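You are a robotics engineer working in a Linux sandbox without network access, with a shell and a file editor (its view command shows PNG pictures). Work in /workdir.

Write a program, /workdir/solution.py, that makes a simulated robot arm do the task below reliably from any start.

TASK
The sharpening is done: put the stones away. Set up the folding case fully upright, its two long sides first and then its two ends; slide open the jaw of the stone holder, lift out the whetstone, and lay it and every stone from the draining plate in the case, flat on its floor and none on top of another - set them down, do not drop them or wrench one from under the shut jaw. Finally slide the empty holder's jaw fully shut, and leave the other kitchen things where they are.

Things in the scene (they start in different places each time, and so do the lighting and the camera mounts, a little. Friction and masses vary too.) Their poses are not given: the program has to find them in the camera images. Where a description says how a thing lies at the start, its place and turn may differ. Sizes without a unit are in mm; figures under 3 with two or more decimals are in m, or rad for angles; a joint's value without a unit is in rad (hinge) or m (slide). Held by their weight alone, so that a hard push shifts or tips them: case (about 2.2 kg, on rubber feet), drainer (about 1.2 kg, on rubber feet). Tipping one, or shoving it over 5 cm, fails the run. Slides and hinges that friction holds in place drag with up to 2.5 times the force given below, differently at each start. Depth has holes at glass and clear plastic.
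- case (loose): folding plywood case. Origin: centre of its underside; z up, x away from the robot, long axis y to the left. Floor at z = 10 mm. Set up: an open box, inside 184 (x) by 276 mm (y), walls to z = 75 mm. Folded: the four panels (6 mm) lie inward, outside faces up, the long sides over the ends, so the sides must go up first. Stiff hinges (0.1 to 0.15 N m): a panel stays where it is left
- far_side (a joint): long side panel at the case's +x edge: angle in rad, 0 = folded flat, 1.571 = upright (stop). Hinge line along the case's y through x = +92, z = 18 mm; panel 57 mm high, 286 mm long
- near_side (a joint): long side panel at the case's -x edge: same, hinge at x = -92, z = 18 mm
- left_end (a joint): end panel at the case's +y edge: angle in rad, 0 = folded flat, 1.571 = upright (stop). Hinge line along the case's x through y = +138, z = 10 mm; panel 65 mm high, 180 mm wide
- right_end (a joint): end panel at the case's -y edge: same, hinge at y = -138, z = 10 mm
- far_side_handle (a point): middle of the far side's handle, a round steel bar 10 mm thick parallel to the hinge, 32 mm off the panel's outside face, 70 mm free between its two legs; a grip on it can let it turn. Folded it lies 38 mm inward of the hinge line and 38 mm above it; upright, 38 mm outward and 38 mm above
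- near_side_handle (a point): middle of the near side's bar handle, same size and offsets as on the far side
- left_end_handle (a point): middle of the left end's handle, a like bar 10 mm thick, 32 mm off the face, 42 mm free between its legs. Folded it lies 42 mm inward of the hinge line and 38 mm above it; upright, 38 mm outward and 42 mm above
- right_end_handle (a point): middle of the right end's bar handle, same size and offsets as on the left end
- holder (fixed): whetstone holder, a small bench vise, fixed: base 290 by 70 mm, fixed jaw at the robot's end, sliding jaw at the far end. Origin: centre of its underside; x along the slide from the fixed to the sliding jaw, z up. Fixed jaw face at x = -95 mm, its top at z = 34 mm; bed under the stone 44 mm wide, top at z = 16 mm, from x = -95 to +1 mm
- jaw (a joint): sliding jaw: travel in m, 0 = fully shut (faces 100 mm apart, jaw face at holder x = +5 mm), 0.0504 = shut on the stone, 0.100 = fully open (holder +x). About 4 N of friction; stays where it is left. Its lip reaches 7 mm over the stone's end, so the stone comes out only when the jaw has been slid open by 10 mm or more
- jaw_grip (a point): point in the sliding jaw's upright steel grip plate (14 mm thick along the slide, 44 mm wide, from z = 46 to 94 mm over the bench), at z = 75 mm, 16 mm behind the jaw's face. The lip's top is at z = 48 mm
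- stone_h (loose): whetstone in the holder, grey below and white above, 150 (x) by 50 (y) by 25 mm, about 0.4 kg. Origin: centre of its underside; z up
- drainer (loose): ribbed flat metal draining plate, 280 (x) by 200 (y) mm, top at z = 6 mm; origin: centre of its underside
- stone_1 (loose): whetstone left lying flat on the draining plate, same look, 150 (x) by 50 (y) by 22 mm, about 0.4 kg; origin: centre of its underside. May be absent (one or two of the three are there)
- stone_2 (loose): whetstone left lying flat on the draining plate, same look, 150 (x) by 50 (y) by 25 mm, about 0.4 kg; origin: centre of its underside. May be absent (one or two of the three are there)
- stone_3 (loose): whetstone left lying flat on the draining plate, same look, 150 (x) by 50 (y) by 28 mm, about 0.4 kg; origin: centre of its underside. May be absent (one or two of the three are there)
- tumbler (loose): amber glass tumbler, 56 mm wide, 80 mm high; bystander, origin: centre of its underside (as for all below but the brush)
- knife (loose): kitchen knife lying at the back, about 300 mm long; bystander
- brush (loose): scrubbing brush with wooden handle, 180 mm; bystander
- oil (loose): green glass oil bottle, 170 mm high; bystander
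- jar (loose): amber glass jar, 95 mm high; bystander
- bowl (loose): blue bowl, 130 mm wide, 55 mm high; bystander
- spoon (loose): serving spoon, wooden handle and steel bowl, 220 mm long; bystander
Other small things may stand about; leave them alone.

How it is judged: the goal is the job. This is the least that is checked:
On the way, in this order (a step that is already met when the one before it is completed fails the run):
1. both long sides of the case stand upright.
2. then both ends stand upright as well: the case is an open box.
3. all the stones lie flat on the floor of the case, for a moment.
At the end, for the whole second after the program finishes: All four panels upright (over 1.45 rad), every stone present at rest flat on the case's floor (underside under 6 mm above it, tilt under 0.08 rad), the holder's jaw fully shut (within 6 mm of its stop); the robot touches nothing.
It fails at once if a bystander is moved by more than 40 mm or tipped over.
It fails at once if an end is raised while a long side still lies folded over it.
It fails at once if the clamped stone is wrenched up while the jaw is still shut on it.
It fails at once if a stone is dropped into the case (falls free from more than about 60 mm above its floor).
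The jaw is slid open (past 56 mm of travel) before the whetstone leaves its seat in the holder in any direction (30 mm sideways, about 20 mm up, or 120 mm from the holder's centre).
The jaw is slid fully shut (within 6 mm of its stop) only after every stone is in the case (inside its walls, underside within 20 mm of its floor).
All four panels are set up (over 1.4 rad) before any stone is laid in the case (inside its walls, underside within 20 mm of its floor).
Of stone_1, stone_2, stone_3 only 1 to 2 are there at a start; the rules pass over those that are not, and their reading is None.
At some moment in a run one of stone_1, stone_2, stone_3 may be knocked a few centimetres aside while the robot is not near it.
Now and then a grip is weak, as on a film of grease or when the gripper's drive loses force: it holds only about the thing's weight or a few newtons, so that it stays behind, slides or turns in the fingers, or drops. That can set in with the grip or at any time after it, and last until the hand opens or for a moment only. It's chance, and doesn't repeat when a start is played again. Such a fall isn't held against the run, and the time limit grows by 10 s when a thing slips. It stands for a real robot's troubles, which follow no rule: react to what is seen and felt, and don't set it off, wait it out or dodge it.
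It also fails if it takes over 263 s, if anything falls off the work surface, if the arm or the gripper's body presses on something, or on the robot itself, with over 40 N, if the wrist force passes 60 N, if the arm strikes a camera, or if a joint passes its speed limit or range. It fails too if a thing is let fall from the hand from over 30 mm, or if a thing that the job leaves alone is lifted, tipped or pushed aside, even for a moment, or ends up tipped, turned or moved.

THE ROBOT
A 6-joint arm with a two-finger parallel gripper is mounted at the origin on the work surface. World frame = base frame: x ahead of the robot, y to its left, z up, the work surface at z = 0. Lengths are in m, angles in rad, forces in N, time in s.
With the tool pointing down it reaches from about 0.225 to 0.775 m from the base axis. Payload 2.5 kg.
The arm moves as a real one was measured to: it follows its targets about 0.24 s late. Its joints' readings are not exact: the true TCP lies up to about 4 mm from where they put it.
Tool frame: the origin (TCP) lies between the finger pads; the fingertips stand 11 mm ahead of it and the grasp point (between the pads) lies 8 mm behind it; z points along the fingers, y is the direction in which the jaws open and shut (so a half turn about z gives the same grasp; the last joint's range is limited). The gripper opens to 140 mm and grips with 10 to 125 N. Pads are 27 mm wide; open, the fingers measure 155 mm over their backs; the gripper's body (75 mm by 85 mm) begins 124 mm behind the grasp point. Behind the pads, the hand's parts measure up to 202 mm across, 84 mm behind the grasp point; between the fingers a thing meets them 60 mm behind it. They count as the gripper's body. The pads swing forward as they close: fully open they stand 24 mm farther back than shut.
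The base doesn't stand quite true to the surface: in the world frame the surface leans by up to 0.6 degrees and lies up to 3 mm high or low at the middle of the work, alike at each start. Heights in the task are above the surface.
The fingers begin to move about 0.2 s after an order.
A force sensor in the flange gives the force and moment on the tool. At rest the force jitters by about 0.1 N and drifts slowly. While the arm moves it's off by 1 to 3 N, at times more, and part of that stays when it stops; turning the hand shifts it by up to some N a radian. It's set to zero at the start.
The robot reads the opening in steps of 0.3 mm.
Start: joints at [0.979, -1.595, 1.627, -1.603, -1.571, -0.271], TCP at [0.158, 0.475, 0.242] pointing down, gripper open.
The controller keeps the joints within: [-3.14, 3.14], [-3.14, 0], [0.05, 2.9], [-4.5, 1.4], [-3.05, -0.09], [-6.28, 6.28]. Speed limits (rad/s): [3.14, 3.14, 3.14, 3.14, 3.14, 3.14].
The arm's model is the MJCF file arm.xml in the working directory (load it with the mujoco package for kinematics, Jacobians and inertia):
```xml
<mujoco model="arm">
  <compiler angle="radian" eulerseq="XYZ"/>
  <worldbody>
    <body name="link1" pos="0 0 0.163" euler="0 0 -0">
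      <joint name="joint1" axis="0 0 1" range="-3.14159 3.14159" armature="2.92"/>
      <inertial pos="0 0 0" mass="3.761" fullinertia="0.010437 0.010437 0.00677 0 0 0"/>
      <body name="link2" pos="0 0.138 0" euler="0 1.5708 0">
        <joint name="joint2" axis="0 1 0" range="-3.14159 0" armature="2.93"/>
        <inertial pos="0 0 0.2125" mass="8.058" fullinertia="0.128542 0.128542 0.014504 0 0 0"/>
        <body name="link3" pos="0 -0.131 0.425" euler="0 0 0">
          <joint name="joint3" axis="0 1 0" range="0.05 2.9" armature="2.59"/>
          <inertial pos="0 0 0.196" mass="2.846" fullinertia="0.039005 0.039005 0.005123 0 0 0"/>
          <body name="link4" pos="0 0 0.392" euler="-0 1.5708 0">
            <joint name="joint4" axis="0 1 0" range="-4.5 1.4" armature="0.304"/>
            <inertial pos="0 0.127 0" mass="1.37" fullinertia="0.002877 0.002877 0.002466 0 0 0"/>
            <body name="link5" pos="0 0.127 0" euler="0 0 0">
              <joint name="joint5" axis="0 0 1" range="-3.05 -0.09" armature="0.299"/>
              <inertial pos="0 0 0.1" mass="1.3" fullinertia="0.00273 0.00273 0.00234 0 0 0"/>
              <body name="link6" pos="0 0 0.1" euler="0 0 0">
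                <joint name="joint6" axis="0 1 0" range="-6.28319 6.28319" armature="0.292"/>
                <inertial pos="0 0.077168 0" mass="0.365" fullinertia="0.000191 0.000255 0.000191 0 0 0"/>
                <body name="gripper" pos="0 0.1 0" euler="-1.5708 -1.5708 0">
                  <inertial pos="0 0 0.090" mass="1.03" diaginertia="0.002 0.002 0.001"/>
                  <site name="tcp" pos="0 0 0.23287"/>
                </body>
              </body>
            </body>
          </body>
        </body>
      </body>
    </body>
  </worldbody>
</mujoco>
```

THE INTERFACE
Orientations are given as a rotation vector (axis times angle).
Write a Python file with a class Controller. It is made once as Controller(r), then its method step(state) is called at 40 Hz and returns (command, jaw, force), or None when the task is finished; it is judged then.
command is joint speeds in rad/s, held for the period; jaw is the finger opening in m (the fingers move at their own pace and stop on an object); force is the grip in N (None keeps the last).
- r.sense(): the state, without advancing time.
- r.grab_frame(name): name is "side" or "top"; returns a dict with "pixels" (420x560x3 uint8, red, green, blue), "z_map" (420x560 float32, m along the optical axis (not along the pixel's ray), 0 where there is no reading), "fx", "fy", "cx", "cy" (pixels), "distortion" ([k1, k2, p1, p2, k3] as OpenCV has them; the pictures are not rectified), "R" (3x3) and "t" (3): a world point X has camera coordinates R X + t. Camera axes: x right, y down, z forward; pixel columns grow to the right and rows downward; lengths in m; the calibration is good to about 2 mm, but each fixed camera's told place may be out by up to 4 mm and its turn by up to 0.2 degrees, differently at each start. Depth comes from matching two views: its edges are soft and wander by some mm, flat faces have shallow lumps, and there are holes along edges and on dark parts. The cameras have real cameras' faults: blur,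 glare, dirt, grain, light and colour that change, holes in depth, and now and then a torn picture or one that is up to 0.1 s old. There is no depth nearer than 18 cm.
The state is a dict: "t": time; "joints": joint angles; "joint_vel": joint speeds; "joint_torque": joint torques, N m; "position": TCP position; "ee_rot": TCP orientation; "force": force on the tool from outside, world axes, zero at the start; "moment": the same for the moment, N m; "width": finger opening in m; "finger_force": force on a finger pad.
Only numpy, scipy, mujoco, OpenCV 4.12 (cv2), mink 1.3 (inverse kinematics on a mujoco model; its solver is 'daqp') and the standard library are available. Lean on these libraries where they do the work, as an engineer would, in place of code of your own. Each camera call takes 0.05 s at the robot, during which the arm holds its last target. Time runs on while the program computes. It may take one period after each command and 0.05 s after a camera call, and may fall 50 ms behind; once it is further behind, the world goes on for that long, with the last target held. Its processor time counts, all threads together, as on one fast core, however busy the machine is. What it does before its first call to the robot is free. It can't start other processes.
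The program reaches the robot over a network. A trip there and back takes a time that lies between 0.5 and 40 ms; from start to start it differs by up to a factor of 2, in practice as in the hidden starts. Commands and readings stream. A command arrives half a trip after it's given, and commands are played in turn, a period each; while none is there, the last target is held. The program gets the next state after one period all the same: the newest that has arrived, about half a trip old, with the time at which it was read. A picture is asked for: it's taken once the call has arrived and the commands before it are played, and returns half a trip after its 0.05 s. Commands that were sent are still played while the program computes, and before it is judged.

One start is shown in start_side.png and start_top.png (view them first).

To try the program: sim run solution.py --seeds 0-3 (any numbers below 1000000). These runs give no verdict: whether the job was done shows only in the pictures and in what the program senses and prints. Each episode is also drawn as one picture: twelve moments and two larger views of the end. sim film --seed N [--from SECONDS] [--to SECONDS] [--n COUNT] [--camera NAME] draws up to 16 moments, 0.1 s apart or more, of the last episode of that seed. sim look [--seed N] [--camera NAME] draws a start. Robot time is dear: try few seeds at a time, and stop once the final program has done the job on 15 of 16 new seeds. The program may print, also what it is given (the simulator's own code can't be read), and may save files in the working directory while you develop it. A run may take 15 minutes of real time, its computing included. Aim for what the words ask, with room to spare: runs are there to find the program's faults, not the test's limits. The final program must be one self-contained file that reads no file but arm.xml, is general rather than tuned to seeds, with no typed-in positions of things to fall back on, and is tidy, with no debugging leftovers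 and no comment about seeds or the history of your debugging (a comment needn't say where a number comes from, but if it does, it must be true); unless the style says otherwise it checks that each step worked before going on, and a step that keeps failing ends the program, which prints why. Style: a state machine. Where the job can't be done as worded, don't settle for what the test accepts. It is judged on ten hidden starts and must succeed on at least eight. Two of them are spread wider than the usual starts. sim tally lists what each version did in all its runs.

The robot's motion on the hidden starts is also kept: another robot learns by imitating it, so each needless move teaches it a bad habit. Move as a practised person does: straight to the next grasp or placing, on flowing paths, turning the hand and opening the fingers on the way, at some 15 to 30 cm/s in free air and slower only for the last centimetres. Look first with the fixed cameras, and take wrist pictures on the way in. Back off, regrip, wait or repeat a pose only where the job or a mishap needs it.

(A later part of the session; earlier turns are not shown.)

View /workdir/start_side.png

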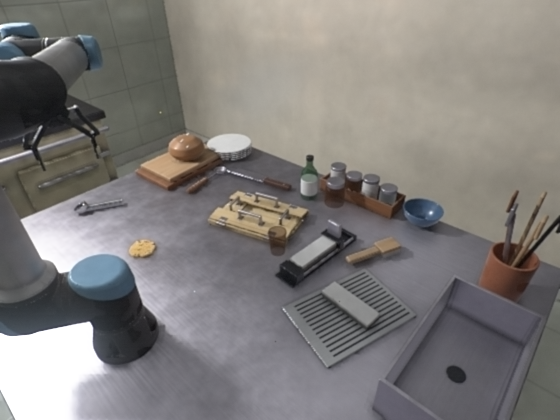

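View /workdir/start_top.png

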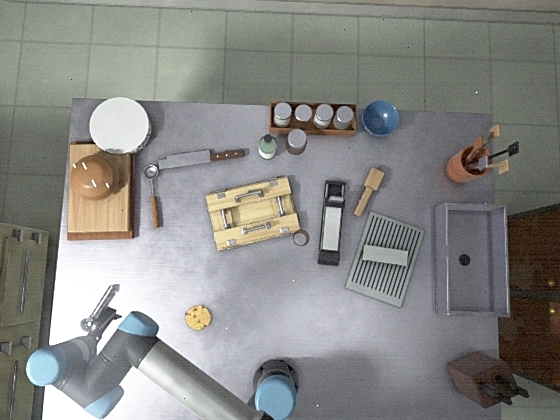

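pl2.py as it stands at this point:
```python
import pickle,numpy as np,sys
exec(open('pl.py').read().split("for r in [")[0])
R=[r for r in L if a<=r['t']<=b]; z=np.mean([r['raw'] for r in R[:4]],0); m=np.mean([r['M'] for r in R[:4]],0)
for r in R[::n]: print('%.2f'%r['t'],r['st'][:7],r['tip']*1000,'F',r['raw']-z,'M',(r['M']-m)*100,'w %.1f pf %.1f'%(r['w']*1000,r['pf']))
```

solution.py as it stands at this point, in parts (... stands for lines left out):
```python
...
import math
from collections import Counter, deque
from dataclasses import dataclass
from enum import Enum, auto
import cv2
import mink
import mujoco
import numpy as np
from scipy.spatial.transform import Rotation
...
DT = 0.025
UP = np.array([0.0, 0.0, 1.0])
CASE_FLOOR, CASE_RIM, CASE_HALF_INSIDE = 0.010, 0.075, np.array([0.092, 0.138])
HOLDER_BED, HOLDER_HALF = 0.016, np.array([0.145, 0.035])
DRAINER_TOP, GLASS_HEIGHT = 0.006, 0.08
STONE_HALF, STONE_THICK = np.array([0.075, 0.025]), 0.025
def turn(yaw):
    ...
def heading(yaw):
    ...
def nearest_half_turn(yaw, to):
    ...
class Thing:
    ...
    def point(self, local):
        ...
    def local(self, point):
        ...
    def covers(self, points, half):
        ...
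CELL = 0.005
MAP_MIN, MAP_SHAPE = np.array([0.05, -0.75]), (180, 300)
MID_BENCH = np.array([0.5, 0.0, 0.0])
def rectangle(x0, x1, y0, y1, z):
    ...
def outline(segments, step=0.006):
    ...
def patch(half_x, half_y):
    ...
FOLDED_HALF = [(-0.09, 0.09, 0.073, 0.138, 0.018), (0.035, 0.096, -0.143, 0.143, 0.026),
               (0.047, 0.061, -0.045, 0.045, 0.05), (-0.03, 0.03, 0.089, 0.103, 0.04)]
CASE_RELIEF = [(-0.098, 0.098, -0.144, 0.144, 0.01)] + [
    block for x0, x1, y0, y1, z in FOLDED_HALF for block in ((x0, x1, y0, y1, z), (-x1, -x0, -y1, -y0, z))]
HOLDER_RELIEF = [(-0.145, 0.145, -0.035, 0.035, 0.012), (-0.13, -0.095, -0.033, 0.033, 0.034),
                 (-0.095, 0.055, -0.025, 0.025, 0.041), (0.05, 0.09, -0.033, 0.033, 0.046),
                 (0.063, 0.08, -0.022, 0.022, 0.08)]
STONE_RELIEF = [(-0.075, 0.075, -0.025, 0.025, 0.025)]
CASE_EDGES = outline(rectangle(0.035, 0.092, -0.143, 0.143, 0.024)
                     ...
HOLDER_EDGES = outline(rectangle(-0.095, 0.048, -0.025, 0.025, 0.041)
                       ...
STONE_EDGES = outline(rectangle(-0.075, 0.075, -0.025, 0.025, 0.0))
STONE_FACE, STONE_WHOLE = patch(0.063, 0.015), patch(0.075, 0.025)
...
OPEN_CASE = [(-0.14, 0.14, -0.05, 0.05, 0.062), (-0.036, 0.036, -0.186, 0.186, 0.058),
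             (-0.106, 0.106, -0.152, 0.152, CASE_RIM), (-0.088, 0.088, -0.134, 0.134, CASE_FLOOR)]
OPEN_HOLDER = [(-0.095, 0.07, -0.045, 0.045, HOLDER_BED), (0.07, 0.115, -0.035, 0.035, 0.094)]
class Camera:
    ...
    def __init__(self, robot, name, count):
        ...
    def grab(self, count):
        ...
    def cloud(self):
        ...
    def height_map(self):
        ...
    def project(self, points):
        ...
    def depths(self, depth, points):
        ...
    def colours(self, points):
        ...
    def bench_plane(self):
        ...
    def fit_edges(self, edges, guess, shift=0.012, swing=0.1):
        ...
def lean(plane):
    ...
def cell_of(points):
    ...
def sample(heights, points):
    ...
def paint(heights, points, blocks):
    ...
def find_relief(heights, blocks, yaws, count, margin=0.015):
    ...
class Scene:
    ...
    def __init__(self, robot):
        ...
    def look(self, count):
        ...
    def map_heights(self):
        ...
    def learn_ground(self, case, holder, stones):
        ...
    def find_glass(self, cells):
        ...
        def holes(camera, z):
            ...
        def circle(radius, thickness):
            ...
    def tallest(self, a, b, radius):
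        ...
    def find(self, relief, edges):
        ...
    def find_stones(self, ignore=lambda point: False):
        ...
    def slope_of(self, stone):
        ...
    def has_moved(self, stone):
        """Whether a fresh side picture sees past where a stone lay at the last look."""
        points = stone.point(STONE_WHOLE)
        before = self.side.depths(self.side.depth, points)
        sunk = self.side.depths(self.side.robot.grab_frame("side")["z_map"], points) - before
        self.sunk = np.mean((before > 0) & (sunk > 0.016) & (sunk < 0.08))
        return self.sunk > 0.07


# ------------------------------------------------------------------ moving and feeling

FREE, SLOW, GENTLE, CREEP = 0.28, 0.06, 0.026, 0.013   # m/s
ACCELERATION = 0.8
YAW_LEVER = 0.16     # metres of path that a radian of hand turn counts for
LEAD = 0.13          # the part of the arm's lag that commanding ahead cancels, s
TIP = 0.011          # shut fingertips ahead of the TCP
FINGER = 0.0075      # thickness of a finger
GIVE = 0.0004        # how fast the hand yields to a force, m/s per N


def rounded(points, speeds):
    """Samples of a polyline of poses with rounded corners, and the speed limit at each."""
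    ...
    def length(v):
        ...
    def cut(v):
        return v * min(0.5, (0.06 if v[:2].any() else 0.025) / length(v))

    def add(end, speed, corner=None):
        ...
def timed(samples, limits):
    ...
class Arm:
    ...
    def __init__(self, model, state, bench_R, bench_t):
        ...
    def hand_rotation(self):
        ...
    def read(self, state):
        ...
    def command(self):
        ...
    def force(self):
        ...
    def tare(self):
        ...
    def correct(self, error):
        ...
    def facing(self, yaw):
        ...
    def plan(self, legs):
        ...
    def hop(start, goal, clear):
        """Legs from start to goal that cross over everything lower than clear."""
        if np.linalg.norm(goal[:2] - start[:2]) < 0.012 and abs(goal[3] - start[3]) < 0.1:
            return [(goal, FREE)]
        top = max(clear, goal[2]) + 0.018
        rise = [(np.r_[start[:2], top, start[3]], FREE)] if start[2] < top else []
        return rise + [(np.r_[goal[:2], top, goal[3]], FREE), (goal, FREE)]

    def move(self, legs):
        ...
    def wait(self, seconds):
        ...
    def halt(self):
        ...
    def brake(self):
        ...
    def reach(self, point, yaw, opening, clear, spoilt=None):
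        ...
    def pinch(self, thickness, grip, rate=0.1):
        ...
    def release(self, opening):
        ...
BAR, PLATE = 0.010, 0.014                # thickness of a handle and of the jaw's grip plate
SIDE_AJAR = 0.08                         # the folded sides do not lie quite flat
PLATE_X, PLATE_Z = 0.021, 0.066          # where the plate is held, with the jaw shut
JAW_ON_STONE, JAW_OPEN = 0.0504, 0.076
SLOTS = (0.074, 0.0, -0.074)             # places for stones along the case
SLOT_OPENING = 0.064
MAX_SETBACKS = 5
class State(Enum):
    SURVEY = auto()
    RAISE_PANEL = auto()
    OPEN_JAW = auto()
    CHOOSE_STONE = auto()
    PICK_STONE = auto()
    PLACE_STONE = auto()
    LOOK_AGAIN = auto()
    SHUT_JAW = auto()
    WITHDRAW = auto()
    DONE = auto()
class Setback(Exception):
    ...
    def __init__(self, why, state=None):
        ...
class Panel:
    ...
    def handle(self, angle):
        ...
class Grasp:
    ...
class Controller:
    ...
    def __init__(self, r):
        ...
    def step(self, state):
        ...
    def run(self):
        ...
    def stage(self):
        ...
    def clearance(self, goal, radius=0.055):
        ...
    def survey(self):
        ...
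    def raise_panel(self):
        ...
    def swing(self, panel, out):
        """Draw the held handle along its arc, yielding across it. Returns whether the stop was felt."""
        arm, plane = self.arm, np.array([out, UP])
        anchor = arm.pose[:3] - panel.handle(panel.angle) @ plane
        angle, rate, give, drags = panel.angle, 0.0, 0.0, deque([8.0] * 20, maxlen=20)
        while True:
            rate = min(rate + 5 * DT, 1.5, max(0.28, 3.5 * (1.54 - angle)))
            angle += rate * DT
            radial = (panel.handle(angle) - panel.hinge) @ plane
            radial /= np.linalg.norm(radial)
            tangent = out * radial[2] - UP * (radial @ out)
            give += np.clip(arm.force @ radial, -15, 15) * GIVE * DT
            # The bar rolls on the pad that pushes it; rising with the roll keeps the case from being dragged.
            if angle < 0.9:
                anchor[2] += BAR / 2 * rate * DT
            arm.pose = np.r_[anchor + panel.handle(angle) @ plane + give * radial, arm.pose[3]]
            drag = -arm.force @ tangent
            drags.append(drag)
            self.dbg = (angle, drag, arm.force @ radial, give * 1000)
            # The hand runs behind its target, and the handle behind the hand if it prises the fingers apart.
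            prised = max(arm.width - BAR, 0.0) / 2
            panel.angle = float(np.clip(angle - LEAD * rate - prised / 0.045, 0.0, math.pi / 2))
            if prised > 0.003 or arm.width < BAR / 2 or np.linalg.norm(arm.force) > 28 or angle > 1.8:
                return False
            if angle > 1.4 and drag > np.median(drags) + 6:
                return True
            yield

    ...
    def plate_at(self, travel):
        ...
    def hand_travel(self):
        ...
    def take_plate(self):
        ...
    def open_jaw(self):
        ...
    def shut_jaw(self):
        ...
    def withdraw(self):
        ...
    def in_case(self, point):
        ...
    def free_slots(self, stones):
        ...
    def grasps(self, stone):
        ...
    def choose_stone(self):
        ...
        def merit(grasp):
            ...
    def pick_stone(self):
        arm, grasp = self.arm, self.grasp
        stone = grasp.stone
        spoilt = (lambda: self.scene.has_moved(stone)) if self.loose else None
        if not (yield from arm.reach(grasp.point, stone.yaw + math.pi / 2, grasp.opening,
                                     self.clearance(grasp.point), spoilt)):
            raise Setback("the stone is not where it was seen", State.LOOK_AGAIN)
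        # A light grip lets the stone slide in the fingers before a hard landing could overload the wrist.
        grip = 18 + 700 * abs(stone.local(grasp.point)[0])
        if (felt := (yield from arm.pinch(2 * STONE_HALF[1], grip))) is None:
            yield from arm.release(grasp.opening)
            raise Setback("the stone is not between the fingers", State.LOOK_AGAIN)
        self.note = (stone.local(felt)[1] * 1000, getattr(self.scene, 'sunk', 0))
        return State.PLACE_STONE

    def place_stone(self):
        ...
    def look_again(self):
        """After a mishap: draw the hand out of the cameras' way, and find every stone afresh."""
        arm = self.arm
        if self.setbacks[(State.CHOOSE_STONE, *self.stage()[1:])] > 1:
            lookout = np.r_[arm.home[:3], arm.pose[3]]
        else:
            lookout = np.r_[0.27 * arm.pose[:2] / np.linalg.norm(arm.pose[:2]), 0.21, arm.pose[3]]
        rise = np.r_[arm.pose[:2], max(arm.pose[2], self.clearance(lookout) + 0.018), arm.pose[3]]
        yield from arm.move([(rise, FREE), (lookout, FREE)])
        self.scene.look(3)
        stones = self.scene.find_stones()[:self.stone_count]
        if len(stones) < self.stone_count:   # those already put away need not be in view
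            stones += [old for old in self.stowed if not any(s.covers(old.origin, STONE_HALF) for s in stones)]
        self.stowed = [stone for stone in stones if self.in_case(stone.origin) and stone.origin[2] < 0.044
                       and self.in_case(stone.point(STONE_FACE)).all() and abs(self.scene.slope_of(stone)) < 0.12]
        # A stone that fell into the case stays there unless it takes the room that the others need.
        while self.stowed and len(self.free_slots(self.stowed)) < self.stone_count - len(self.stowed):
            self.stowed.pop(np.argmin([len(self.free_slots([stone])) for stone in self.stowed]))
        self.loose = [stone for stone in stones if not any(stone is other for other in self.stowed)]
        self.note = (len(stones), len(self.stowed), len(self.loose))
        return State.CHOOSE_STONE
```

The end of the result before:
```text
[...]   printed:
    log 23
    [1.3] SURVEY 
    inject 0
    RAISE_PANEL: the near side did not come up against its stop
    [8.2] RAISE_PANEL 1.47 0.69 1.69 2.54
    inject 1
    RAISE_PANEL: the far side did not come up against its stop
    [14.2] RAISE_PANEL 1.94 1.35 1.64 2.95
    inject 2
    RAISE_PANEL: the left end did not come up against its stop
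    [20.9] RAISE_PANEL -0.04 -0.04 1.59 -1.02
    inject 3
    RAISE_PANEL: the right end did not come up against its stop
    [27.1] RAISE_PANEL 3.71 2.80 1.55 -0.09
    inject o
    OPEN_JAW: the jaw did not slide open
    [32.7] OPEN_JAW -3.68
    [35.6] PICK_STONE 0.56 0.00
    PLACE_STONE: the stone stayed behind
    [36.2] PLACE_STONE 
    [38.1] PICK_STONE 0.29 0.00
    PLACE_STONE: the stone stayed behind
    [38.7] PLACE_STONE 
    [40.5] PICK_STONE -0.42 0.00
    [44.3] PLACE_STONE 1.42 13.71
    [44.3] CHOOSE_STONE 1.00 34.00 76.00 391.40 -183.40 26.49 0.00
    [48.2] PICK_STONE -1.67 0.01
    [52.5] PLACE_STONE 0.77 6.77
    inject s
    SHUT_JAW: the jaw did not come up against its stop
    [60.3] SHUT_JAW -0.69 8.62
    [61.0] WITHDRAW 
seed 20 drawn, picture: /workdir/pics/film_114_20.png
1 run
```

```bash
cd /workdir; python pl2.py 23 35.3 36.1 3; echo; python pl2.py 23 37.8 38.6 3; echo; python pl2.py 23 40.2 41 3
cat > sp.py <<'E'
import sys,cv2
exec(open('pl.py').read().split("for r in [")[0])
t=np.array([r['t'] for r in L]); P=np.array([r['tip'] for r in L]); v=np.linalg.norm(P[2:]-P[:-2],axis=1)/(t[2:]-t[:-2])
im=np.full((900,1600,3),255,np.uint8); T=t[-1]/3+.1
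for row in range(3):
    for y,c,sc in((v,(0,0,255),700),(P[1:-1,2],(255,0,0),1000),(np.array([r['w'] for r in L])[1:-1],(0,160,0),1000)):
        cv2.polylines(im,[np.c_[(t[1:-1]-row*T)/T*1600,290+row*300-y*sc].astype(np.int32)],False,c)
    for s in range(int(t[-1])+1): cv2.putText(im,str(s),(int((s-row*T)/T*1600),299+row*300),0,.35,(0,0,0))
cv2.imwrite('m.png',im)
E
python sp.py 22 0 1
```

View /workdir/m.png

```text
35.32 PICK_ST [586.7  -8.8  20.7] F [ 0.0  0.1 -0.1] M [ 0.0  0.5  0.8] w 73.0 pf 0.0
35.39 PICK_ST [586.7  -8.8  20.9] F [-0.2 -0.1 -0.0] M [ 0.1  0.3  1.1] w 65.5 pf 0.0
35.47 PICK_ST [586.7  -8.8  20.9] F [ 0.2  0.2 -0.2] M [-0.6 -0.2 -0.2] w 57.9 pf 0.0
35.54 PICK_ST [586.8  -8.5  21.0] F [-0.7 11.2  7.9] M [354.7 -10.3  12.1] w 50.4 pf 4.3
35.62 PICK_ST [587.0  -8.3  21.3] F [ 0.2  4.1  4.0] M [ 146.9    4.8    3.0] w 49.0 pf 17.9
35.69 PLACE_S [587.0  -8.3  21.3] F [ 0.3  3.0  3.7] M [117.3  -1.1   1.2] w 49.0 pf 17.8
35.77 PLACE_S [587.0  -8.2  21.3] F [ 0.8  2.4  2.3] M [ 93.6 -12.8   1.7] w 49.0 pf 17.7
35.84 PLACE_S [587.0  -8.4  21.7] F [-0.0  0.0 -3.3] M [-5.1  2.3  3.6] w 49.0 pf 18.1
35.92 PLACE_S [587.8  -8.5  24.1] F [-0.4  0.4 -4.3] M [-5.2 19.7  1.1] w 49.0 pf 18.1
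35.99 PLACE_S [589.1  -8.5  30.0] F [-0.4  1.0 -4.7] M [-11.1   6.1   0.5] w 48.7 pf 18.1
36.07 PLACE_S [590.0  -8.5  40.1] F [-0.4 -0.5 -2.7] M [-4.9 -1.7 -1.2] w 36.2 pf 0.0

37.82 PICK_ST [586.7  -8.8  20.8] F [ 0.2  0.0  0.3] M [ 0.5  0.4  0.0] w 67.8 pf 0.0
37.89 PICK_ST [586.7  -8.9  20.9] F [-0.1  0.3  0.0] M [-0.8  0.8  0.3] w 60.4 pf 0.0
37.97 PICK_ST [586.7  -8.8  21.0] F [-0.1  0.0  0.0] M [ 0.3  1.4  0.6] w 53.0 pf 0.0
38.04 PICK_ST [586.8  -8.6  21.1] F [-0.6  1.8  1.9] M [ 81.3  26.6   0.5] w 49.0 pf 18.3
38.12 PLACE_S [586.8  -8.6  21.1] F [-0.6  1.6  2.4] M [73.3 25.7 -0.2] w 49.0 pf 18.4
38.19 PLACE_S [586.8  -8.5  21.1] F [-0.3  1.6  2.0] M [59.7 17.1 -3.1] w 49.0 pf 18.3
38.27 PLACE_S [586.8  -8.5  21.3] F [ 0.3  0.7 -2.3] M [32.4  3.5 -0.7] w 49.0 pf 18.1
38.34 PLACE_S [587.4  -8.5  22.9] F [-0.3  0.2 -2.4] M [ 25.1  18.0   0.3] w 49.0 pf 18.1
38.42 PLACE_S [588.8  -8.6  27.6] F [ 0.3  0.7 -3.9] M [ 18.3   6.0   1.5] w 49.0 pf 18.1
38.49 PLACE_S [589.7  -8.6  36.2] F [ 0.1  6.2  1.7] M [281.5  -4.2   0.9] w 45.3 pf 4.8
38.57 PLACE_S [590.4  -8.7  49.6] F [ 0.8  0.6 -1.4] M [-1.3 -0.7 -1.0] w 15.1 pf 0.0

40.22 PICK_ST [586.7  -8.8  20.7] F [-0.1  0.0  0.0] M [ 0.1 -0.2 -0.2] w 73.0 pf 0.0
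40.29 PICK_ST [586.7  -8.8  20.9] F [ 0.1 -0.1 -0.0] M [-0.5  0.6 -0.1] w 65.5 pf 0.0
40.37 PICK_ST [586.7  -8.8  20.9] F [ 0.1 -0.0 -0.3] M [ 1.1  0.1 -0.7] w 57.9 pf 0.0
40.44 PICK_ST [586.7  -8.9  21.0] F [ -1.2 -10.5   6.3] M [-345.7   47.0   -5.7] w 50.4 pf 4.5
40.52 PICK_ST [586.9  -9.2  21.2] F [-0.9 -2.5  2.9] M [-70.2  32.2   2.7] w 49.0 pf 18.3
40.59 PLACE_S [586.8  -9.3  21.2] F [-0.7 -1.9  2.6] M [-58.5  26.2   3.7] w 49.0 pf 18.3
40.67 PLACE_S [586.8  -9.3  21.2] F [-0.5 -2.1  1.1] M [-55.3  12.7   3.3] w 49.0 pf 18.2
40.74 PLACE_S [586.8  -9.0  21.5] F [-0.7  0.1 -4.4] M [ 5.0  9.4  0.7] w 49.0 pf 18.2
40.82 PLACE_S [587.8  -8.9  24.0] F [-0.7 -0.2 -4.3] M [ 2.0  3.2  1.3] w 49.0 pf 18.3
40.89 PLACE_S [589.1  -8.9  29.9] F [-0.3 -0.0 -6.4] M [-0.8 -0.6  0.6] w 49.0 pf 18.3
40.97 PLACE_S [589.8  -9.0  39.9] F [-1.5  0.9 -6.4] M [ 0.3 -1.0  2.3] w 49.0 pf 18.3
```

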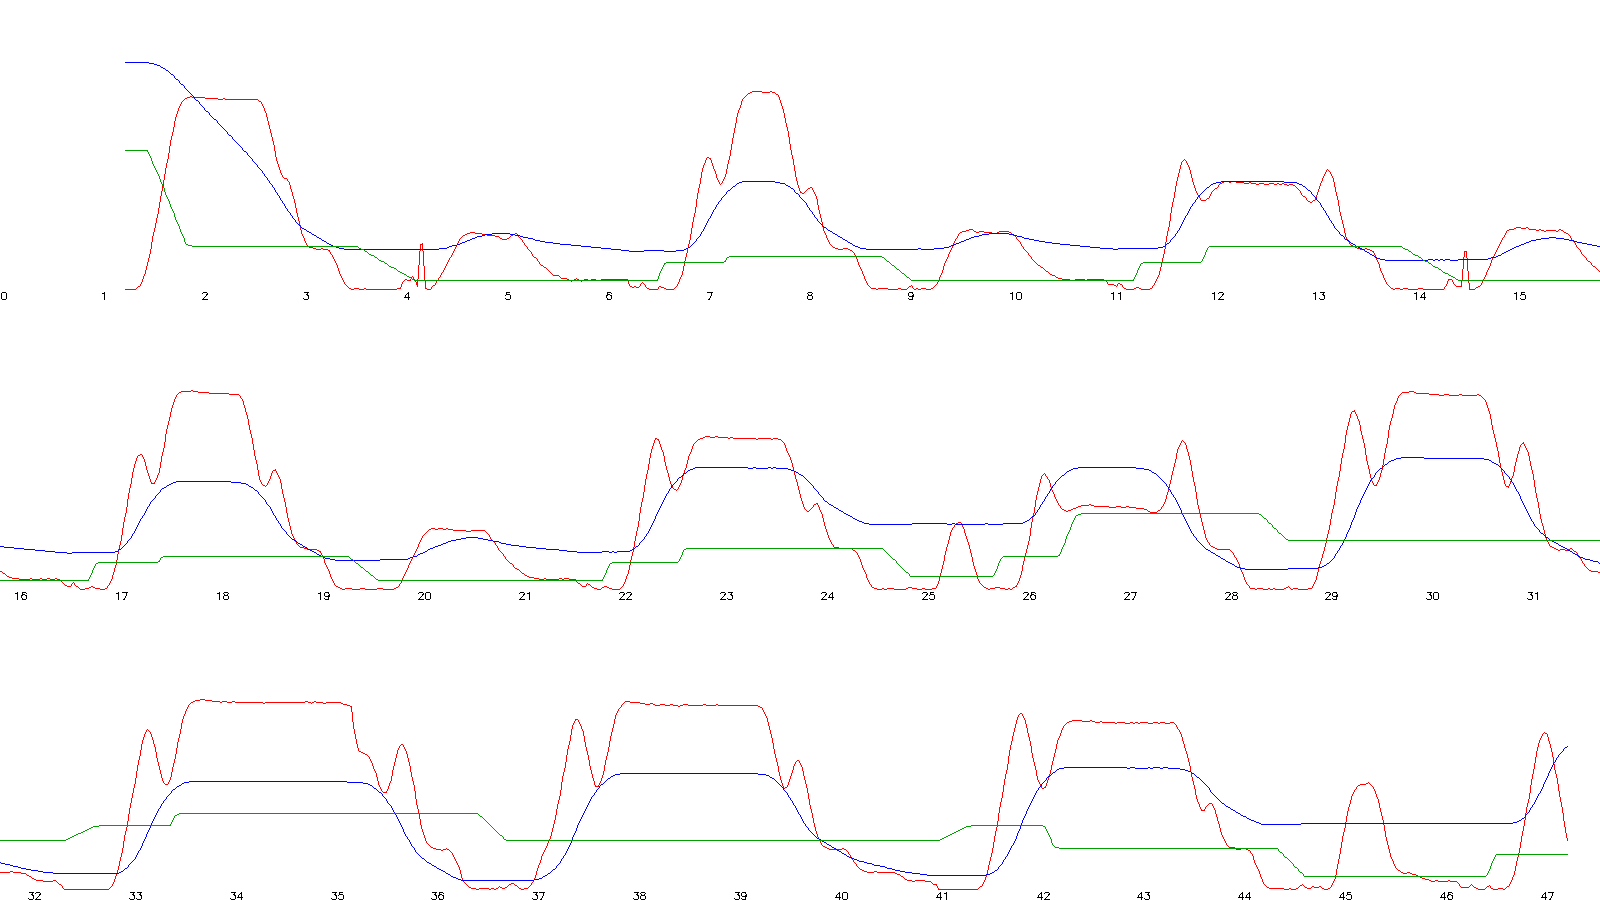

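```bash
cd /workdir; python - <<'E'
import re
s=open('solution.py').read()
s=s.replace('''        self.sunk = np.mean((before > 0) & (sunk > 0.016) & (sunk < 0.08))
        return self.sunk > 0.07
''','''        return np.mean((before > 0) & (sunk > 0.016) & (sunk < 0.08)) > 0.11
''')
s=s.replace("(0.06 if v[:2].any() else 0.025)","(0.08 if v[:2].any() else ARCH + 0.009)").replace("max(clear, goal[2]) + 0.018","max(clear, goal[2]) + ARCH").replace("self.clearance(lookout) + 0.018","self.clearance(lookout) + ARCH")
s=s.replace("TIP = 0.011 ","ARCH = 0.026         # extra height of a crossing, which leaves room to round its corners\nTIP = 0.011 ")
s=s.replace("3.5 * (1.54 - angle)","3.5 * (1.58 - angle)")
open('withnotes.py','w').write(s)
s=re.sub(r'\n *self\.(note|dbg) \+?= .*','',s)
s=s.replace('''        if (felt := (yield from arm.pinch(2 * STONE_HALF[1], grip))) is None:''','''        if (yield from arm.pinch(2 * STONE_HALF[1], grip)) is None:''')
open('solution.py','w').write(s)
E
cat solution.py; awk 'length>120' solution.py
```

```text
"""Set up the folding case, stow the whetstones in it and shut the stone holder.

Scene finds things in the two fixed cameras, Arm moves and feels, and Controller is the
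state machine. Poses are (x, y, z, yaw) in the bench frame, whose z = 0 is the work surface.
"""
import math
from collections import Counter, deque
from dataclasses import dataclass
from enum import Enum, auto

import cv2
import mink
import mujoco
import numpy as np
from scipy.spatial.transform import Rotation

cv2.setNumThreads(1)

DT = 0.025
UP = np.array([0.0, 0.0, 1.0])

CASE_FLOOR, CASE_RIM, CASE_HALF_INSIDE = 0.010, 0.075, np.array([0.092, 0.138])
HOLDER_BED, HOLDER_HALF = 0.016, np.array([0.145, 0.035])
DRAINER_TOP, GLASS_HEIGHT = 0.006, 0.08
STONE_HALF, STONE_THICK = np.array([0.075, 0.025]), 0.025


def turn(yaw):
    c, s = math.cos(yaw), math.sin(yaw)
    return np.array([[c, -s, 0.0], [s, c, 0.0], [0.0, 0.0, 1.0]])


def heading(yaw):
    return np.array([math.cos(yaw), math.sin(yaw), 0.0])


def nearest_half_turn(yaw, to):
    return yaw + math.pi * round((to - yaw) / math.pi)


@dataclass
class Thing:
    """A frame lying level on or over the bench."""
    origin: np.ndarray
    yaw: float

    def point(self, local):
        return self.origin + np.asarray(local) @ turn(self.yaw).T

    def local(self, point):
        return (point - self.origin) @ turn(self.yaw)

    def covers(self, points, half):
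        """Whether points lie over a rectangle of these half sizes about the origin."""
        return (abs(self.local(points)[..., :2]) < half).all(-1)


# ------------------------------------------------------------------ seeing

CELL = 0.005
MAP_MIN, MAP_SHAPE = np.array([0.05, -0.75]), (180, 300)
MID_BENCH = np.array([0.5, 0.0, 0.0])


def rectangle(x0, x1, y0, y1, z):
    corners = [(x0, y0, z), (x1, y0, z), (x1, y1, z), (x0, y1, z)]
    return [(corners[i - 1], corners[i]) for i in range(4)]


def outline(segments, step=0.006):
    """Points along straight edges, and the edge's direction at each."""
    points, directions = [], []
    for a, b in np.array(segments):
        length = np.linalg.norm(b - a)
        n = round(length / step)
        points.append(a + (b - a) * ((np.arange(n) + 0.5) / n)[:, None])
        directions.append(np.tile((b - a) / length, (n, 1)))
    return np.vstack(points), np.vstack(directions)


def patch(half_x, half_y):
    """Points about 5 mm apart on a level rectangle."""
    xs, ys = (np.linspace(-half, half, round(half / 0.0025) + 1) for half in (half_x, half_y))
    return np.array([(x, y, 0.0) for x in xs for y in ys])


# Reliefs are blocks (x0, x1, y0, y1, top) as the soft depth pictures show them.
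FOLDED_HALF = [(-0.09, 0.09, 0.073, 0.138, 0.018), (0.035, 0.096, -0.143, 0.143, 0.026),
               (0.047, 0.061, -0.045, 0.045, 0.05), (-0.03, 0.03, 0.089, 0.103, 0.04)]
CASE_RELIEF = [(-0.098, 0.098, -0.144, 0.144, 0.01)] + [
    block for x0, x1, y0, y1, z in FOLDED_HALF for block in ((x0, x1, y0, y1, z), (-x1, -x0, -y1, -y0, z))]
HOLDER_RELIEF = [(-0.145, 0.145, -0.035, 0.035, 0.012), (-0.13, -0.095, -0.033, 0.033, 0.034),
                 (-0.095, 0.055, -0.025, 0.025, 0.041), (0.05, 0.09, -0.033, 0.033, 0.046),
                 (0.063, 0.08, -0.022, 0.022, 0.08)]
STONE_RELIEF = [(-0.075, 0.075, -0.025, 0.025, 0.025)]
CASE_EDGES = outline(rectangle(0.035, 0.092, -0.143, 0.143, 0.024)
                     + rectangle(-0.092, -0.035, -0.143, 0.143, 0.024))
HOLDER_EDGES = outline(rectangle(-0.095, 0.048, -0.025, 0.025, 0.041)
                       + rectangle(-0.145, 0.145, -0.035, 0.035, 0.008))
STONE_EDGES = outline(rectangle(-0.075, 0.075, -0.025, 0.025, 0.0))
STONE_FACE, STONE_WHOLE = patch(0.063, 0.015), patch(0.075, 0.025)
# What stands on the bench once the case is set up and the holder is open, painted in this order.
OPEN_CASE = [(-0.14, 0.14, -0.05, 0.05, 0.062), (-0.036, 0.036, -0.186, 0.186, 0.058),
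             (-0.106, 0.106, -0.152, 0.152, CASE_RIM), (-0.088, 0.088, -0.134, 0.134, CASE_FLOOR)]
OPEN_HOLDER = [(-0.095, 0.07, -0.045, 0.045, HOLDER_BED), (0.07, 0.115, -0.035, 0.035, 0.094)]


class Camera:
    """One fixed camera and its latest averaged pictures."""

    def __init__(self, robot, name, count):
        self.robot, self.name = robot, name
        frame = self.grab(count)
        self.K = np.array([[frame["fx"], 0, frame["cx"]], [0, frame["fy"], frame["cy"]], [0, 0, 1.0]])
        self.distortion = np.asarray(frame["distortion"], float)
        self.R = np.array(frame["R"], float)
        self.centre = -self.R.T @ frame["t"]
        rows, cols = self.depth.shape
        pixels = np.dstack(np.meshgrid(np.arange(cols), np.arange(rows))).astype(np.float32)
        flat = cv2.undistortPoints(pixels.reshape(-1, 1, 2), self.K, self.distortion)
        self.rays = np.dstack([flat.reshape(rows, cols, 2), np.ones((rows, cols), np.float32)])

    def grab(self, count):
        frames = [self.robot.grab_frame(self.name) for _ in range(count)]
        depths = np.stack([f["z_map"] for f in frames])
        self.depth = depths.sum(0) / np.maximum((depths > 0).sum(0), 1).astype(np.float32)
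        self.image = np.mean([f["pixels"] for f in frames], 0, dtype=np.float32)
        soft = cv2.GaussianBlur(np.log(self.image + 12), (0, 0), 0.7)
        self.slopes = [cv2.Sobel(soft, cv2.CV_32F, *order, scale=1 / 8) for order in ((1, 0), (0, 1))]
        # Haze and glare flatten every edge, so an edge counts against the picture's own strong ones.
        self.fair_edge = 0.5 * np.percentile(np.linalg.norm(np.hypot(*self.slopes)[::3, ::3], axis=-1), 93)
        return frames[-1]

    def cloud(self):
        seen = self.depth > 0
        return (self.rays[seen] * self.depth[seen, None]) @ self.R + self.centre

    def height_map(self):
        """Heights of the bench's cells, and how well each is seen, 0 to 1."""
        points = self.cloud()
        cells = cell_of(points)
        ok = (cells >= 0).all(1) & (cells < MAP_SHAPE).all(1) & (points[:, 2] > -0.03) & (points[:, 2] < 0.19)
        index = np.ravel_multi_index(cells[ok].T, MAP_SHAPE)
        hits, total = (np.bincount(index, z, math.prod(MAP_SHAPE)).reshape(MAP_SHAPE) for z in (None, points[ok, 2]))
        total, weight = (cv2.GaussianBlur(a.astype(np.float32), (0, 0), 0.7)
                         for a in (total / np.maximum(hits, 1), hits > 0))
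        return total / np.maximum(weight, 1e-3), weight

    def project(self, points):
        inside = (points - self.centre) @ self.R.T
        flat = inside[..., :2] / inside[..., 2:]
        r2 = (flat ** 2).sum(-1, keepdims=True)
        k1, k2, _, _, k3 = self.distortion
        flat = flat * (1 + r2 * (k1 + r2 * (k2 + r2 * k3)))
        return (flat * self.K.diagonal()[:2] + self.K[:2, 2]).astype(np.float32)

    def depths(self, depth, points):
        return cv2.remap(depth, self.project(points[None]), None, cv2.INTER_NEAREST)[0]

    def colours(self, points):
        return cv2.remap(self.image, self.project(points[None]), None, cv2.INTER_LINEAR)[0]

    def bench_plane(self):
        """Slopes along x and y, and height at MID_BENCH, of the work surface."""
        p = self.cloud()[::5] - MID_BENCH
        p = p[(abs(p) < (0.33, 0.55, 0.025)).all(1)]
        basis = np.c_[p[:, :2], np.ones(len(p))]
        keep = np.ones(len(p), bool)
        for band in (0.012, 0.008, 0.006, 0.006, 0.006):
            plane = np.linalg.lstsq(basis[keep], p[keep, 2], rcond=None)[0]
            keep = abs(basis @ plane - p[:, 2]) < band
        return plane

    def fit_edges(self, edges, guess, shift=0.012, swing=0.1):
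        """Move a guess until its edges lie on the picture's. Returns it and its support, 0 to 1."""
        points, directions = edges
        best = guess
        for part, n in ((4, 4), (12, 3), (30, 2)):
            steps = np.arange(-n, n + 1) / part
            moves = np.stack(np.meshgrid(steps * shift, steps * shift, [0.0]), -1).reshape(-1, 1, 3)
            start, support = best, -1.0
            for yaw in start.yaw + steps * swing:
                placed = Thing(start.origin, yaw).point(points)
                along = self.project(placed + 0.002 * directions @ turn(yaw).T) - self.project(placed)
                along /= np.linalg.norm(along, axis=1, keepdims=True)
                pixels = self.project(placed + moves)
                gx, gy = (cv2.remap(s, pixels, None, cv2.INTER_LINEAR) for s in self.slopes)
                contrast = np.linalg.norm(gx * along[:, 1:] - gy * along[:, :1], axis=-1)
                scores = (contrast / (contrast + self.fair_edge)).mean(1)
                if scores.max() > support:
                    best, support = Thing(start.origin + moves[scores.argmax(), 0], yaw), scores.max()
        return best, support


def lean(plane):
    return Rotation.from_rotvec([plane[1], -plane[0], 0.0]).as_matrix()


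def cell_of(points):
    return np.round((points[..., :2] - MAP_MIN) / CELL).astype(int)


def sample(heights, points):
    cells = np.clip(cell_of(points), 0, np.array(MAP_SHAPE) - 1)
    return heights[cells[..., 0], cells[..., 1]]


def paint(heights, points, blocks):
    """Draw blocks into a height map whose cells lie at these points of the blocks' frame."""
    for x0, x1, y0, y1, top in blocks:
        heights[((points[..., :2] >= (x0, y0)) & (points[..., :2] <= (x1, y1))).all(-1)] = top


def find_relief(heights, blocks, yaws, count, margin=0.015):
    """The best matches of a relief in a height map: (Thing, misfit), 0 exact, 1 no better than flat."""
    corners = np.array(blocks)
    low, high = corners[:, [0, 2]].min(0) - margin, corners[:, [1, 3]].max(0) + margin
    n = int(np.hypot(*high) / CELL) + 1
    grid = np.stack(np.mgrid[-n:n + 1, -n:n + 1], -1) * CELL
    misfits = []
    for yaw in yaws:
        local = grid @ turn(yaw)[:2, :2]
        shape = np.zeros(local.shape[:2], np.float32)
        paint(shape, local, blocks)
        window = ((local >= low) & (local <= high)).all(-1).astype(np.float32)
        window /= window.sum()
        shape = cv2.GaussianBlur(shape, (0, 0), 1.0)
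        shape -= (shape * window).sum()
        mean, square, product = (cv2.filter2D(a, -1, kernel) for a, kernel in (
            (heights, window), (heights ** 2, window), (heights, shape * window)))
        misfits.append(1 + (square - mean ** 2 - 2 * product) / (shape ** 2 * window).sum())
    misfit, which = np.min(misfits, 0).astype(np.float32), np.argmin(misfits, 0)
    found = []
    for _ in range(count):
        i, j = np.unravel_index(misfit.argmin(), misfit.shape)
        found.append((Thing(np.r_[MAP_MIN + CELL * np.array([i, j]), 0.0], yaws[which[i, j]]), misfit[i, j]))
        cv2.circle(misfit, (int(j), int(i)), round(0.04 / CELL), 9.0, -1)
    return found


class Scene:
    """Both cameras, levelled to one bench frame, and what they show."""

    def __init__(self, robot):
        self.top, self.side = self.cameras = [Camera(robot, name, 3) for name in ("top", "side")]
        planes = [camera.bench_plane() for camera in self.cameras]
        common = np.mean(planes, 0)
        self.bench_R = lean(common)
        # The cameras err in height by more than the bench can, so their figure counts only in part.
        self.bench_t = MID_BENCH + UP * np.clip(0.4 * common[2], -0.003, 0.003) - self.bench_R @ MID_BENCH
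        for camera, plane in zip(self.cameras, planes):
            height = (camera.centre - MID_BENCH - UP * plane[2]) @ lean(plane)[:, 2]
            camera.centre = np.r_[((camera.centre - self.bench_t) @ self.bench_R)[:2], height]
            camera.R = camera.R @ lean(plane)
        self.heights = self.map_heights()
        self.ground = np.zeros(MAP_SHAPE, np.float32)   # heights of everything but the stones

    def look(self, count):
        for camera in self.cameras:
            camera.grab(count)
        self.heights = self.map_heights()

    def map_heights(self):
        """Both cameras' heights merged; where they disagree, the side one is seeing a wall or under something."""
        (top, top_weight), (side, side_weight) = (camera.height_map() for camera in self.cameras)
        side_weight[(abs(top - side) > 0.02) & (top_weight > 0.4)] = 0.0
        return (top * top_weight + side * side_weight) / np.maximum(top_weight + side_weight, 0.15)

    def learn_ground(self, case, holder, stones):
        """Keep the bench as it will be with the case set up, the holder open and the stones gone."""
        cells = np.dstack([*(np.indices(MAP_SHAPE) * CELL + MAP_MIN[:, None, None]), np.zeros(MAP_SHAPE)])
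        self.ground = self.heights.copy()
        for stone in stones:
            self.ground[stone.covers(cells, STONE_HALF + 0.015)] = DRAINER_TOP
        paint(self.ground, holder.local(cells), OPEN_HOLDER)
        paint(self.ground, case.local(cells), OPEN_CASE)
        glass = self.find_glass(cells)
        self.ground[glass] = np.maximum(self.ground[glass], GLASS_HEIGHT)

    def find_glass(self, cells):
        """Cells under glassware, which shows as a ring of depth holes from above and a solid hole from the side."""
        def holes(camera, z):
            return cv2.remap((camera.depth == 0).astype(np.float32), camera.project(cells + z * UP), None,
                             cv2.INTER_LINEAR)

        def circle(radius, thickness):
            return cv2.circle(np.zeros((15, 15), np.float32), (7, 7), round(radius / CELL), 1, thickness)

        ring, disc = circle(0.025, 1), circle(0.02, -1)
        above = cv2.filter2D(holes(self.top, 0.06), -1, ring / ring.sum())
        beside = cv2.filter2D(np.mean([holes(self.side, z) for z in (0.015, 0.04, 0.065)], 0), -1, disc / disc.sum())
        return cv2.dilate((above * beside > 0.45).astype(np.uint8), circle(0.03, -1).astype(np.uint8)) > 0

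    def tallest(self, a, b, radius):
        """Height of the tallest thing within a radius of the line from a to b."""
        lane = np.zeros(MAP_SHAPE, np.uint8)
        cv2.line(lane, cell_of(a)[::-1].tolist(), cell_of(b)[::-1].tolist(), 1, round(2 * radius / CELL))
        return float(self.ground[lane > 0].max(initial=0.0))

    def find(self, relief, edges):
        """The one thing in view with this relief, or None."""
        heights = np.clip(self.heights, -0.01, 0.1)
        (guess, misfit), = find_relief(heights, relief, np.radians(np.arange(-90, 90, 6)), 1)
        return self.top.fit_edges(edges, guess)[0] if misfit < 0.38 else None

    def find_stones(self, ignore=lambda point: False):
        """Stones, clearest first, each with its origin in the middle of its top face."""
        # Whatever rises from the known ground is scaled to a stone's thickness, however high it lies.
        rise = self.heights - self.ground
        risen = self.heights * np.clip(rise / 0.012, 0.0, 1.0)
        risen *= STONE_THICK / np.maximum(cv2.dilate(risen, np.ones((7, 7), np.uint8)), STONE_THICK)
        stones = []
        for guess, misfit in find_relief(risen, STONE_RELIEF, np.radians(np.arange(-90, 90, 10)), 12):
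            face = guess.point(STONE_FACE)
< truncated lines 315-653 >
...rn self.state, self.raised, len(self.stowed)

    def clearance(self, goal, radius=0.055):
        """A height that clears everything on the way to a goal."""
        return max(self.scene.tallest(self.arm.pose, goal, radius), GLASS_HEIGHT) + 0.01

    def survey(self):
        scene = self.scene = Scene(self.robot)
        self.case = scene.find(CASE_RELIEF, CASE_EDGES)
        self.holder = scene.find(HOLDER_RELIEF, HOLDER_EDGES)
        if self.case is None or self.holder is None:
            raise Setback("the case or the holder is not to be seen")
        stones = scene.find_stones(lambda point: point[2] > 0.045 or self.case.covers(point, CASE_HALF_INSIDE + 0.02)
                                   or self.holder.covers(point, HOLDER_HALF))[:2]
        if not stones:
            raise Setback("no stone is to be seen on the draining plate")
        self.stone_count = len(stones) + 1
        scene.learn_ground(self.case, self.holder, stones)
        self.arm = Arm(self.model, self.robot.sense(), scene.bench_R, scene.bench_t)
        yield
        return State.RAISE_PANEL

    # ---- the case

    def raise_panel(self):
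        arm, case, panel = self.arm, self.case, self.panels[self.raised]
        yaw = case.yaw + panel.facing
        out = heading(yaw)
        point = case.origin + panel.handle(panel.angle) @ [out, UP] - 0.018 * UP
        first = self.raised % 2 == 0   # of two facing panels, the first is found by sight alone
        opening = 0.034
        if panel.angle < 0.5:
            opening = (0.044 if first else 0.034) + 0.01 * self.setbacks[self.stage()]
        if not (yield from arm.reach(point, yaw, opening, self.clearance(point))):
            raise Setback(f"the fingers struck the {panel.name}")
        felt = yield from arm.pinch(BAR, 10, 0.06 if first else 0.08)
        if felt is None:
            yield from arm.release(opening)
            raise Setback(f"the {panel.name}'s handle is not between the fingers")
        if first and panel.angle <= SIDE_AJAR:
            arm.correct(out * ((felt - point) @ out))
        upright = yield from self.swing(panel, out)
        error = (arm.tip - case.origin) @ out - panel.handle(math.pi / 2)[0]
        yield from arm.halt()
        yield from arm.release(max(0.028, arm.width + 0.006))
        if not upright:
            raise Setback(f"the {panel.name} did not come up against its stop")
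        if not first and error < -0.005:
            self.raised -= 1
            raise Setback(f"the {panel.name} and the panel facing it stand too close to be upright")
        case.origin += out * error
        self.raised += 1
        return State.RAISE_PANEL if self.raised < len(self.panels) else State.OPEN_JAW

    def swing(self, panel, out):
        """Draw the held handle along its arc, yielding across it. Returns whether the stop was felt."""
        arm, plane = self.arm, np.array([out, UP])
        anchor = arm.pose[:3] - panel.handle(panel.angle) @ plane
        angle, rate, give, drags = panel.angle, 0.0, 0.0, deque([8.0] * 20, maxlen=20)
        while True:
            rate = min(rate + 5 * DT, 1.5, max(0.28, 3.5 * (1.58 - angle)))
            angle += rate * DT
            radial = (panel.handle(angle) - panel.hinge) @ plane
            radial /= np.linalg.norm(radial)
            tangent = out * radial[2] - UP * (radial @ out)
            give += np.clip(arm.force @ radial, -15, 15) * GIVE * DT
            # The bar rolls on the pad that pushes it; rising with the roll keeps the case from being dragged.
            if angle < 0.9:
                anchor[2] += BAR / 2 * rate * DT
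            arm.pose = np.r_[anchor + panel.handle(angle) @ plane + give * radial, arm.pose[3]]
            drag = -arm.force @ tangent
            drags.append(drag)
            # The hand runs behind its target, and the handle behind the hand if it prises the fingers apart.
            prised = max(arm.width - BAR, 0.0) / 2
            panel.angle = float(np.clip(angle - LEAD * rate - prised / 0.045, 0.0, math.pi / 2))
            if prised > 0.003 or arm.width < BAR / 2 or np.linalg.norm(arm.force) > 28 or angle > 1.8:
                return False
            if angle > 1.4 and drag > np.median(drags) + 6:
                return True
            yield

    # ---- the holder

    def plate_at(self, travel):
        return self.holder.point((PLATE_X + travel, 0, PLATE_Z))

    def hand_travel(self):
        return self.holder.local(self.arm.tip)[0] - PLATE_X

    def take_plate(self):
        arm, point = self.arm, self.plate_at(self.travel)
        opening = 0.042 + 0.008 * self.setbacks[self.stage()]
        if not (yield from arm.reach(point, self.holder.yaw, opening, self.clearance(point))):
            raise Setback("the fingers struck the holder's jaw")
        felt = yield from arm.pinch(PLATE, 20)
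        if felt is None:
            yield from arm.release(opening)
            raise Setback("the jaw's grip plate is not between the fingers")
        if not self.holder_felt:
            slide = heading(self.holder.yaw)
            self.holder.origin += slide * ((felt - point) @ slide)
            self.holder_felt = True

    def open_jaw(self):
        arm, holder = self.arm, self.holder
        yield from self.take_plate()
        yield from arm.move([(np.r_[self.plate_at(JAW_OPEN), arm.pose[3]], 0.1)])
        self.travel = self.hand_travel() - (arm.width - PLATE) / 2
        yield from arm.release(max(0.034, arm.width + 0.01))
        if self.travel < JAW_OPEN - 0.008:
            raise Setback("the jaw did not slide open")
        stone = Thing(holder.point((-0.02, 0, HOLDER_BED + STONE_THICK)), holder.yaw)
        self.grasp = Grasp(stone, stone.origin - 0.02 * UP, 0.076, HOLDER_BED, math.inf)
        return State.PICK_STONE

    def shut_jaw(self):
        arm, slide = self.arm, heading(self.holder.yaw)
        yield from self.take_plate()
        legs = [(np.r_[self.plate_at(travel), arm.pose[3]], speed)
                for travel, speed in ((0.012, 0.15), (0.004, GENTLE), (-0.01, CREEP)) if travel < self.hand_travel()]
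        drags, stopped = deque([8.0] * 20, maxlen=20), False
        for arm.pose in arm.plan(legs):
            drags.append(arm.force @ slide)
            stopped = drags[-1] > (np.median(drags) + 5 if self.hand_travel() < 0.012 else 25)
            if stopped or arm.width > PLATE + 0.006:
                break
            yield
        self.travel = self.hand_travel() + max(arm.width - PLATE, 0.0) / 2
        yield from (arm.halt() if stopped else arm.brake())
        yield from arm.release(max(0.036, arm.width + 0.01))
        if not stopped or self.travel > 0.005:
            raise Setback("the jaw did not come up against its stop")
        return State.WITHDRAW

    def withdraw(self):
        yield from self.arm.move([(self.arm.pose + (0, 0, 0.08, 0), FREE)])
        return State.DONE

    # ---- the stones

    def in_case(self, point):
        return self.case.covers(point, CASE_HALF_INSIDE)

    def free_slots(self, stones):
        """Slots with room for a stone and the fingers beside these stones, from left to right."""
        slots = [Thing(self.case.point((0, y, CASE_FLOOR + STONE_THICK)), self.case.yaw) for y in SLOTS]
        return [slot for slot in slots if not any(
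            slot.covers(stone.point(STONE_WHOLE), half).any() for stone in stones
            for half in (STONE_HALF + 0.005, (0.02, SLOT_OPENING / 2 + FINGER + 0.002)))]

    def grasps(self, stone):
        """Ways to take a stone across its width, each with the room that it leaves the fingers."""
        others = [other for other in self.loose + self.stowed if other is not stone]
        slope = self.scene.slope_of(stone)
        resting = stone.origin[2] < 0.04
        rest_on = np.clip(np.median(sample(self.scene.ground, stone.point(STONE_FACE))), 0.002, DRAINER_TOP)
        if self.in_case(stone.origin):
            resting, rest_on = stone.origin[2] < 0.044, CASE_FLOOR
        elif self.holder.covers(stone.origin, HOLDER_HALF):
            resting, rest_on = stone.origin[2] < 0.046, HOLDER_BED
        gaps = np.arange(0.001, 0.035, 0.001)
        for along in np.linspace(-0.06, 0.06, 13):
            top = stone.origin[2] + (0.0 if resting else slope * along)
            z = max(top - 0.02, rest_on + 0.003, 0.007)
            rooms = []
            for side in (1, -1):
                spots = stone.point([[(along + x, side * (STONE_HALF[1] + gap), 0.0) for x in (-0.016, 0, 0.016)]
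                                     for gap in gaps])
                blocked = sample(self.scene.ground, spots) > z + 0.01
                for other in others:
                    blocked |= other.covers(spots, STONE_HALF) & (other.origin[2] > z - 0.005)
                rooms.append(gaps[blocked.any(1)].min(initial=gaps[-1]))
            left, right = np.clip((np.array(rooms) - FINGER) / 2, 0.002, 0.013)
            point = np.r_[stone.point((along, (left - right) / 2, 0.0))[:2], z]
            yield Grasp(stone, point, 2 * STONE_HALF[1] + left + right,
                        rest_on if resting else top - STONE_THICK, min(rooms))

    def choose_stone(self):
        if not self.loose:
            if len(self.stowed) < self.stone_count:
                raise Setback("a stone is not to be seen", State.LOOK_AGAIN)
            return State.SHUT_JAW
        yield

        def merit(grasp):
            off_centre = abs(grasp.stone.local(grasp.point)[0])
            on_top = grasp.stone.origin[2] > 0.046
            return (min(grasp.room, 0.02) - 0.1 * off_centre + 0.01 * on_top + 0.01 * self.in_case(grasp.point)
                    - 0.002 * np.linalg.norm(grasp.point - self.case.origin))

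        grasps = [grasp for stone in self.loose for grasp in self.grasps(stone) if grasp.room > FINGER + 0.004]
        if not grasps:
            raise Setback("there is no room for the fingers beside any stone", State.LOOK_AGAIN)
        self.grasp = max(grasps, key=merit)
        return State.PICK_STONE

    def pick_stone(self):
        arm, grasp = self.arm, self.grasp
        stone = grasp.stone
        spoilt = (lambda: self.scene.has_moved(stone)) if self.loose else None
        if not (yield from arm.reach(grasp.point, stone.yaw + math.pi / 2, grasp.opening,
                                     self.clearance(grasp.point), spoilt)):
            raise Setback("the stone is not where it was seen", State.LOOK_AGAIN)
        # A light grip lets the stone slide in the fingers before a hard landing could overload the wrist.
        grip = 18 + 700 * abs(stone.local(grasp.point)[0])
        if (yield from arm.pinch(2 * STONE_HALF[1], grip)) is None:
            yield from arm.release(grasp.opening)
            raise Setback("the stone is not between the fingers", State.LOOK_AGAIN)
        return State.PLACE_STONE

    def place_stone(self):
        arm, grasp = self.arm, self.grasp
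        slots = self.free_slots(self.stowed + [stone for stone in self.loose if stone is not grasp.stone])
        slots = slots or self.free_slots(self.stowed)
        slot = slots[max(0, len(slots) - max(1, self.stone_count - len(self.stowed)))]
        start, yaw = arm.pose.copy(), arm.facing(slot.yaw + math.pi / 2)
        overhang = (grasp.stone.origin - start[:3]) @ heading(start[3] + math.pi / 2)
        hang = start[2] - grasp.underside
        goal = np.r_[(slot.origin - overhang * heading(yaw + math.pi / 2))[:2], CASE_FLOOR + hang, yaw]
        lift = start + (0, 0, 0.008, 0)
        if self.holder.covers(start[:3], HOLDER_HALF):
            lift[:3] += 0.004 * heading(self.holder.yaw)   # off the fixed jaw's face
        clear = self.clearance(goal, 0.095 + abs(overhang)) + hang + 0.005
        legs = [(lift, SLOW)] + arm.hop(lift, goal + (0, 0, 0.04, 0), clear) + [
            (goal + (0, 0, z, 0), speed) for z, speed in ((0.018, SLOW), (0.006, GENTLE), (-0.009, CREEP))]
        feeling = False
        for pose in arm.plan(legs):
            height = arm.tip[2] - goal[2]
            if arm.width < 2 * STONE_HALF[1] - 0.008:
                yield from arm.brake()
                if np.linalg.norm(arm.tip[:2] - start[:2]) < 0.008 and arm.tip[2] < start[2] + 0.07:
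                    raise Setback("the stone stayed behind", State.PICK_STONE)
                raise Setback("the stone slipped from the fingers", State.LOOK_AGAIN)
            if not feeling:
                arm.tare()
                feeling = np.linalg.norm(arm.tip[:2] - goal[:2]) < 0.003 and height < 0.04
            elif arm.force[2] > (10 if height > 0.008 else 5):
                break
            arm.pose = pose
            yield
        felt_floor = arm.force[2] > 5 and -0.006 < height < 0.008
        yield from arm.halt()
        if not felt_floor:
            yield from arm.release(SLOT_OPENING)
            raise Setback("the stone did not come to rest at the height of the floor", State.LOOK_AGAIN)
        self.stowed.append(slot)
        self.loose = [stone for stone in self.loose if stone is not grasp.stone and self.in_case(stone.origin)]
        missing = self.stone_count - len(self.stowed) - len(self.loose)
        if missing > 0:   # look for the next stone while the fingers open
            arm.jaw = SLOT_OPENING
            yield
            self.scene.look(1)
            self.loose += self.scene.find_stones(self.in_case)[:missing]
            yield
        yield from arm.release(SLOT_OPENING)
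        return State.CHOOSE_STONE

    def look_again(self):
        """After a mishap: draw the hand out of the cameras' way, and find every stone afresh."""
        arm = self.arm
        if self.setbacks[(State.CHOOSE_STONE, *self.stage()[1:])] > 1:
            lookout = np.r_[arm.home[:3], arm.pose[3]]
        else:
            lookout = np.r_[0.27 * arm.pose[:2] / np.linalg.norm(arm.pose[:2]), 0.21, arm.pose[3]]
        rise = np.r_[arm.pose[:2], max(arm.pose[2], self.clearance(lookout) + ARCH), arm.pose[3]]
        yield from arm.move([(rise, FREE), (lookout, FREE)])
        self.scene.look(3)
        stones = self.scene.find_stones()[:self.stone_count]
        if len(stones) < self.stone_count:   # those already put away need not be in view
            stones += [old for old in self.stowed if not any(s.covers(old.origin, STONE_HALF) for s in stones)]
        self.stowed = [stone for stone in stones if self.in_case(stone.origin) and stone.origin[2] < 0.044
                       and self.in_case(stone.point(STONE_FACE)).all() and abs(self.scene.slope_of(stone)) < 0.12]
        # A stone that fell into the case stays there unless it takes the room that the others need.
        while self.stowed and len(self.free_slots(self.stowed)) < self.stone_count - len(self.stowed):
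            self.stowed.pop(np.argmin([len(self.free_slots([stone])) for stone in self.stowed]))
        self.loose = [stone for stone in stones if not any(stone is other for other in self.stowed)]
        return State.CHOOSE_STONE
```

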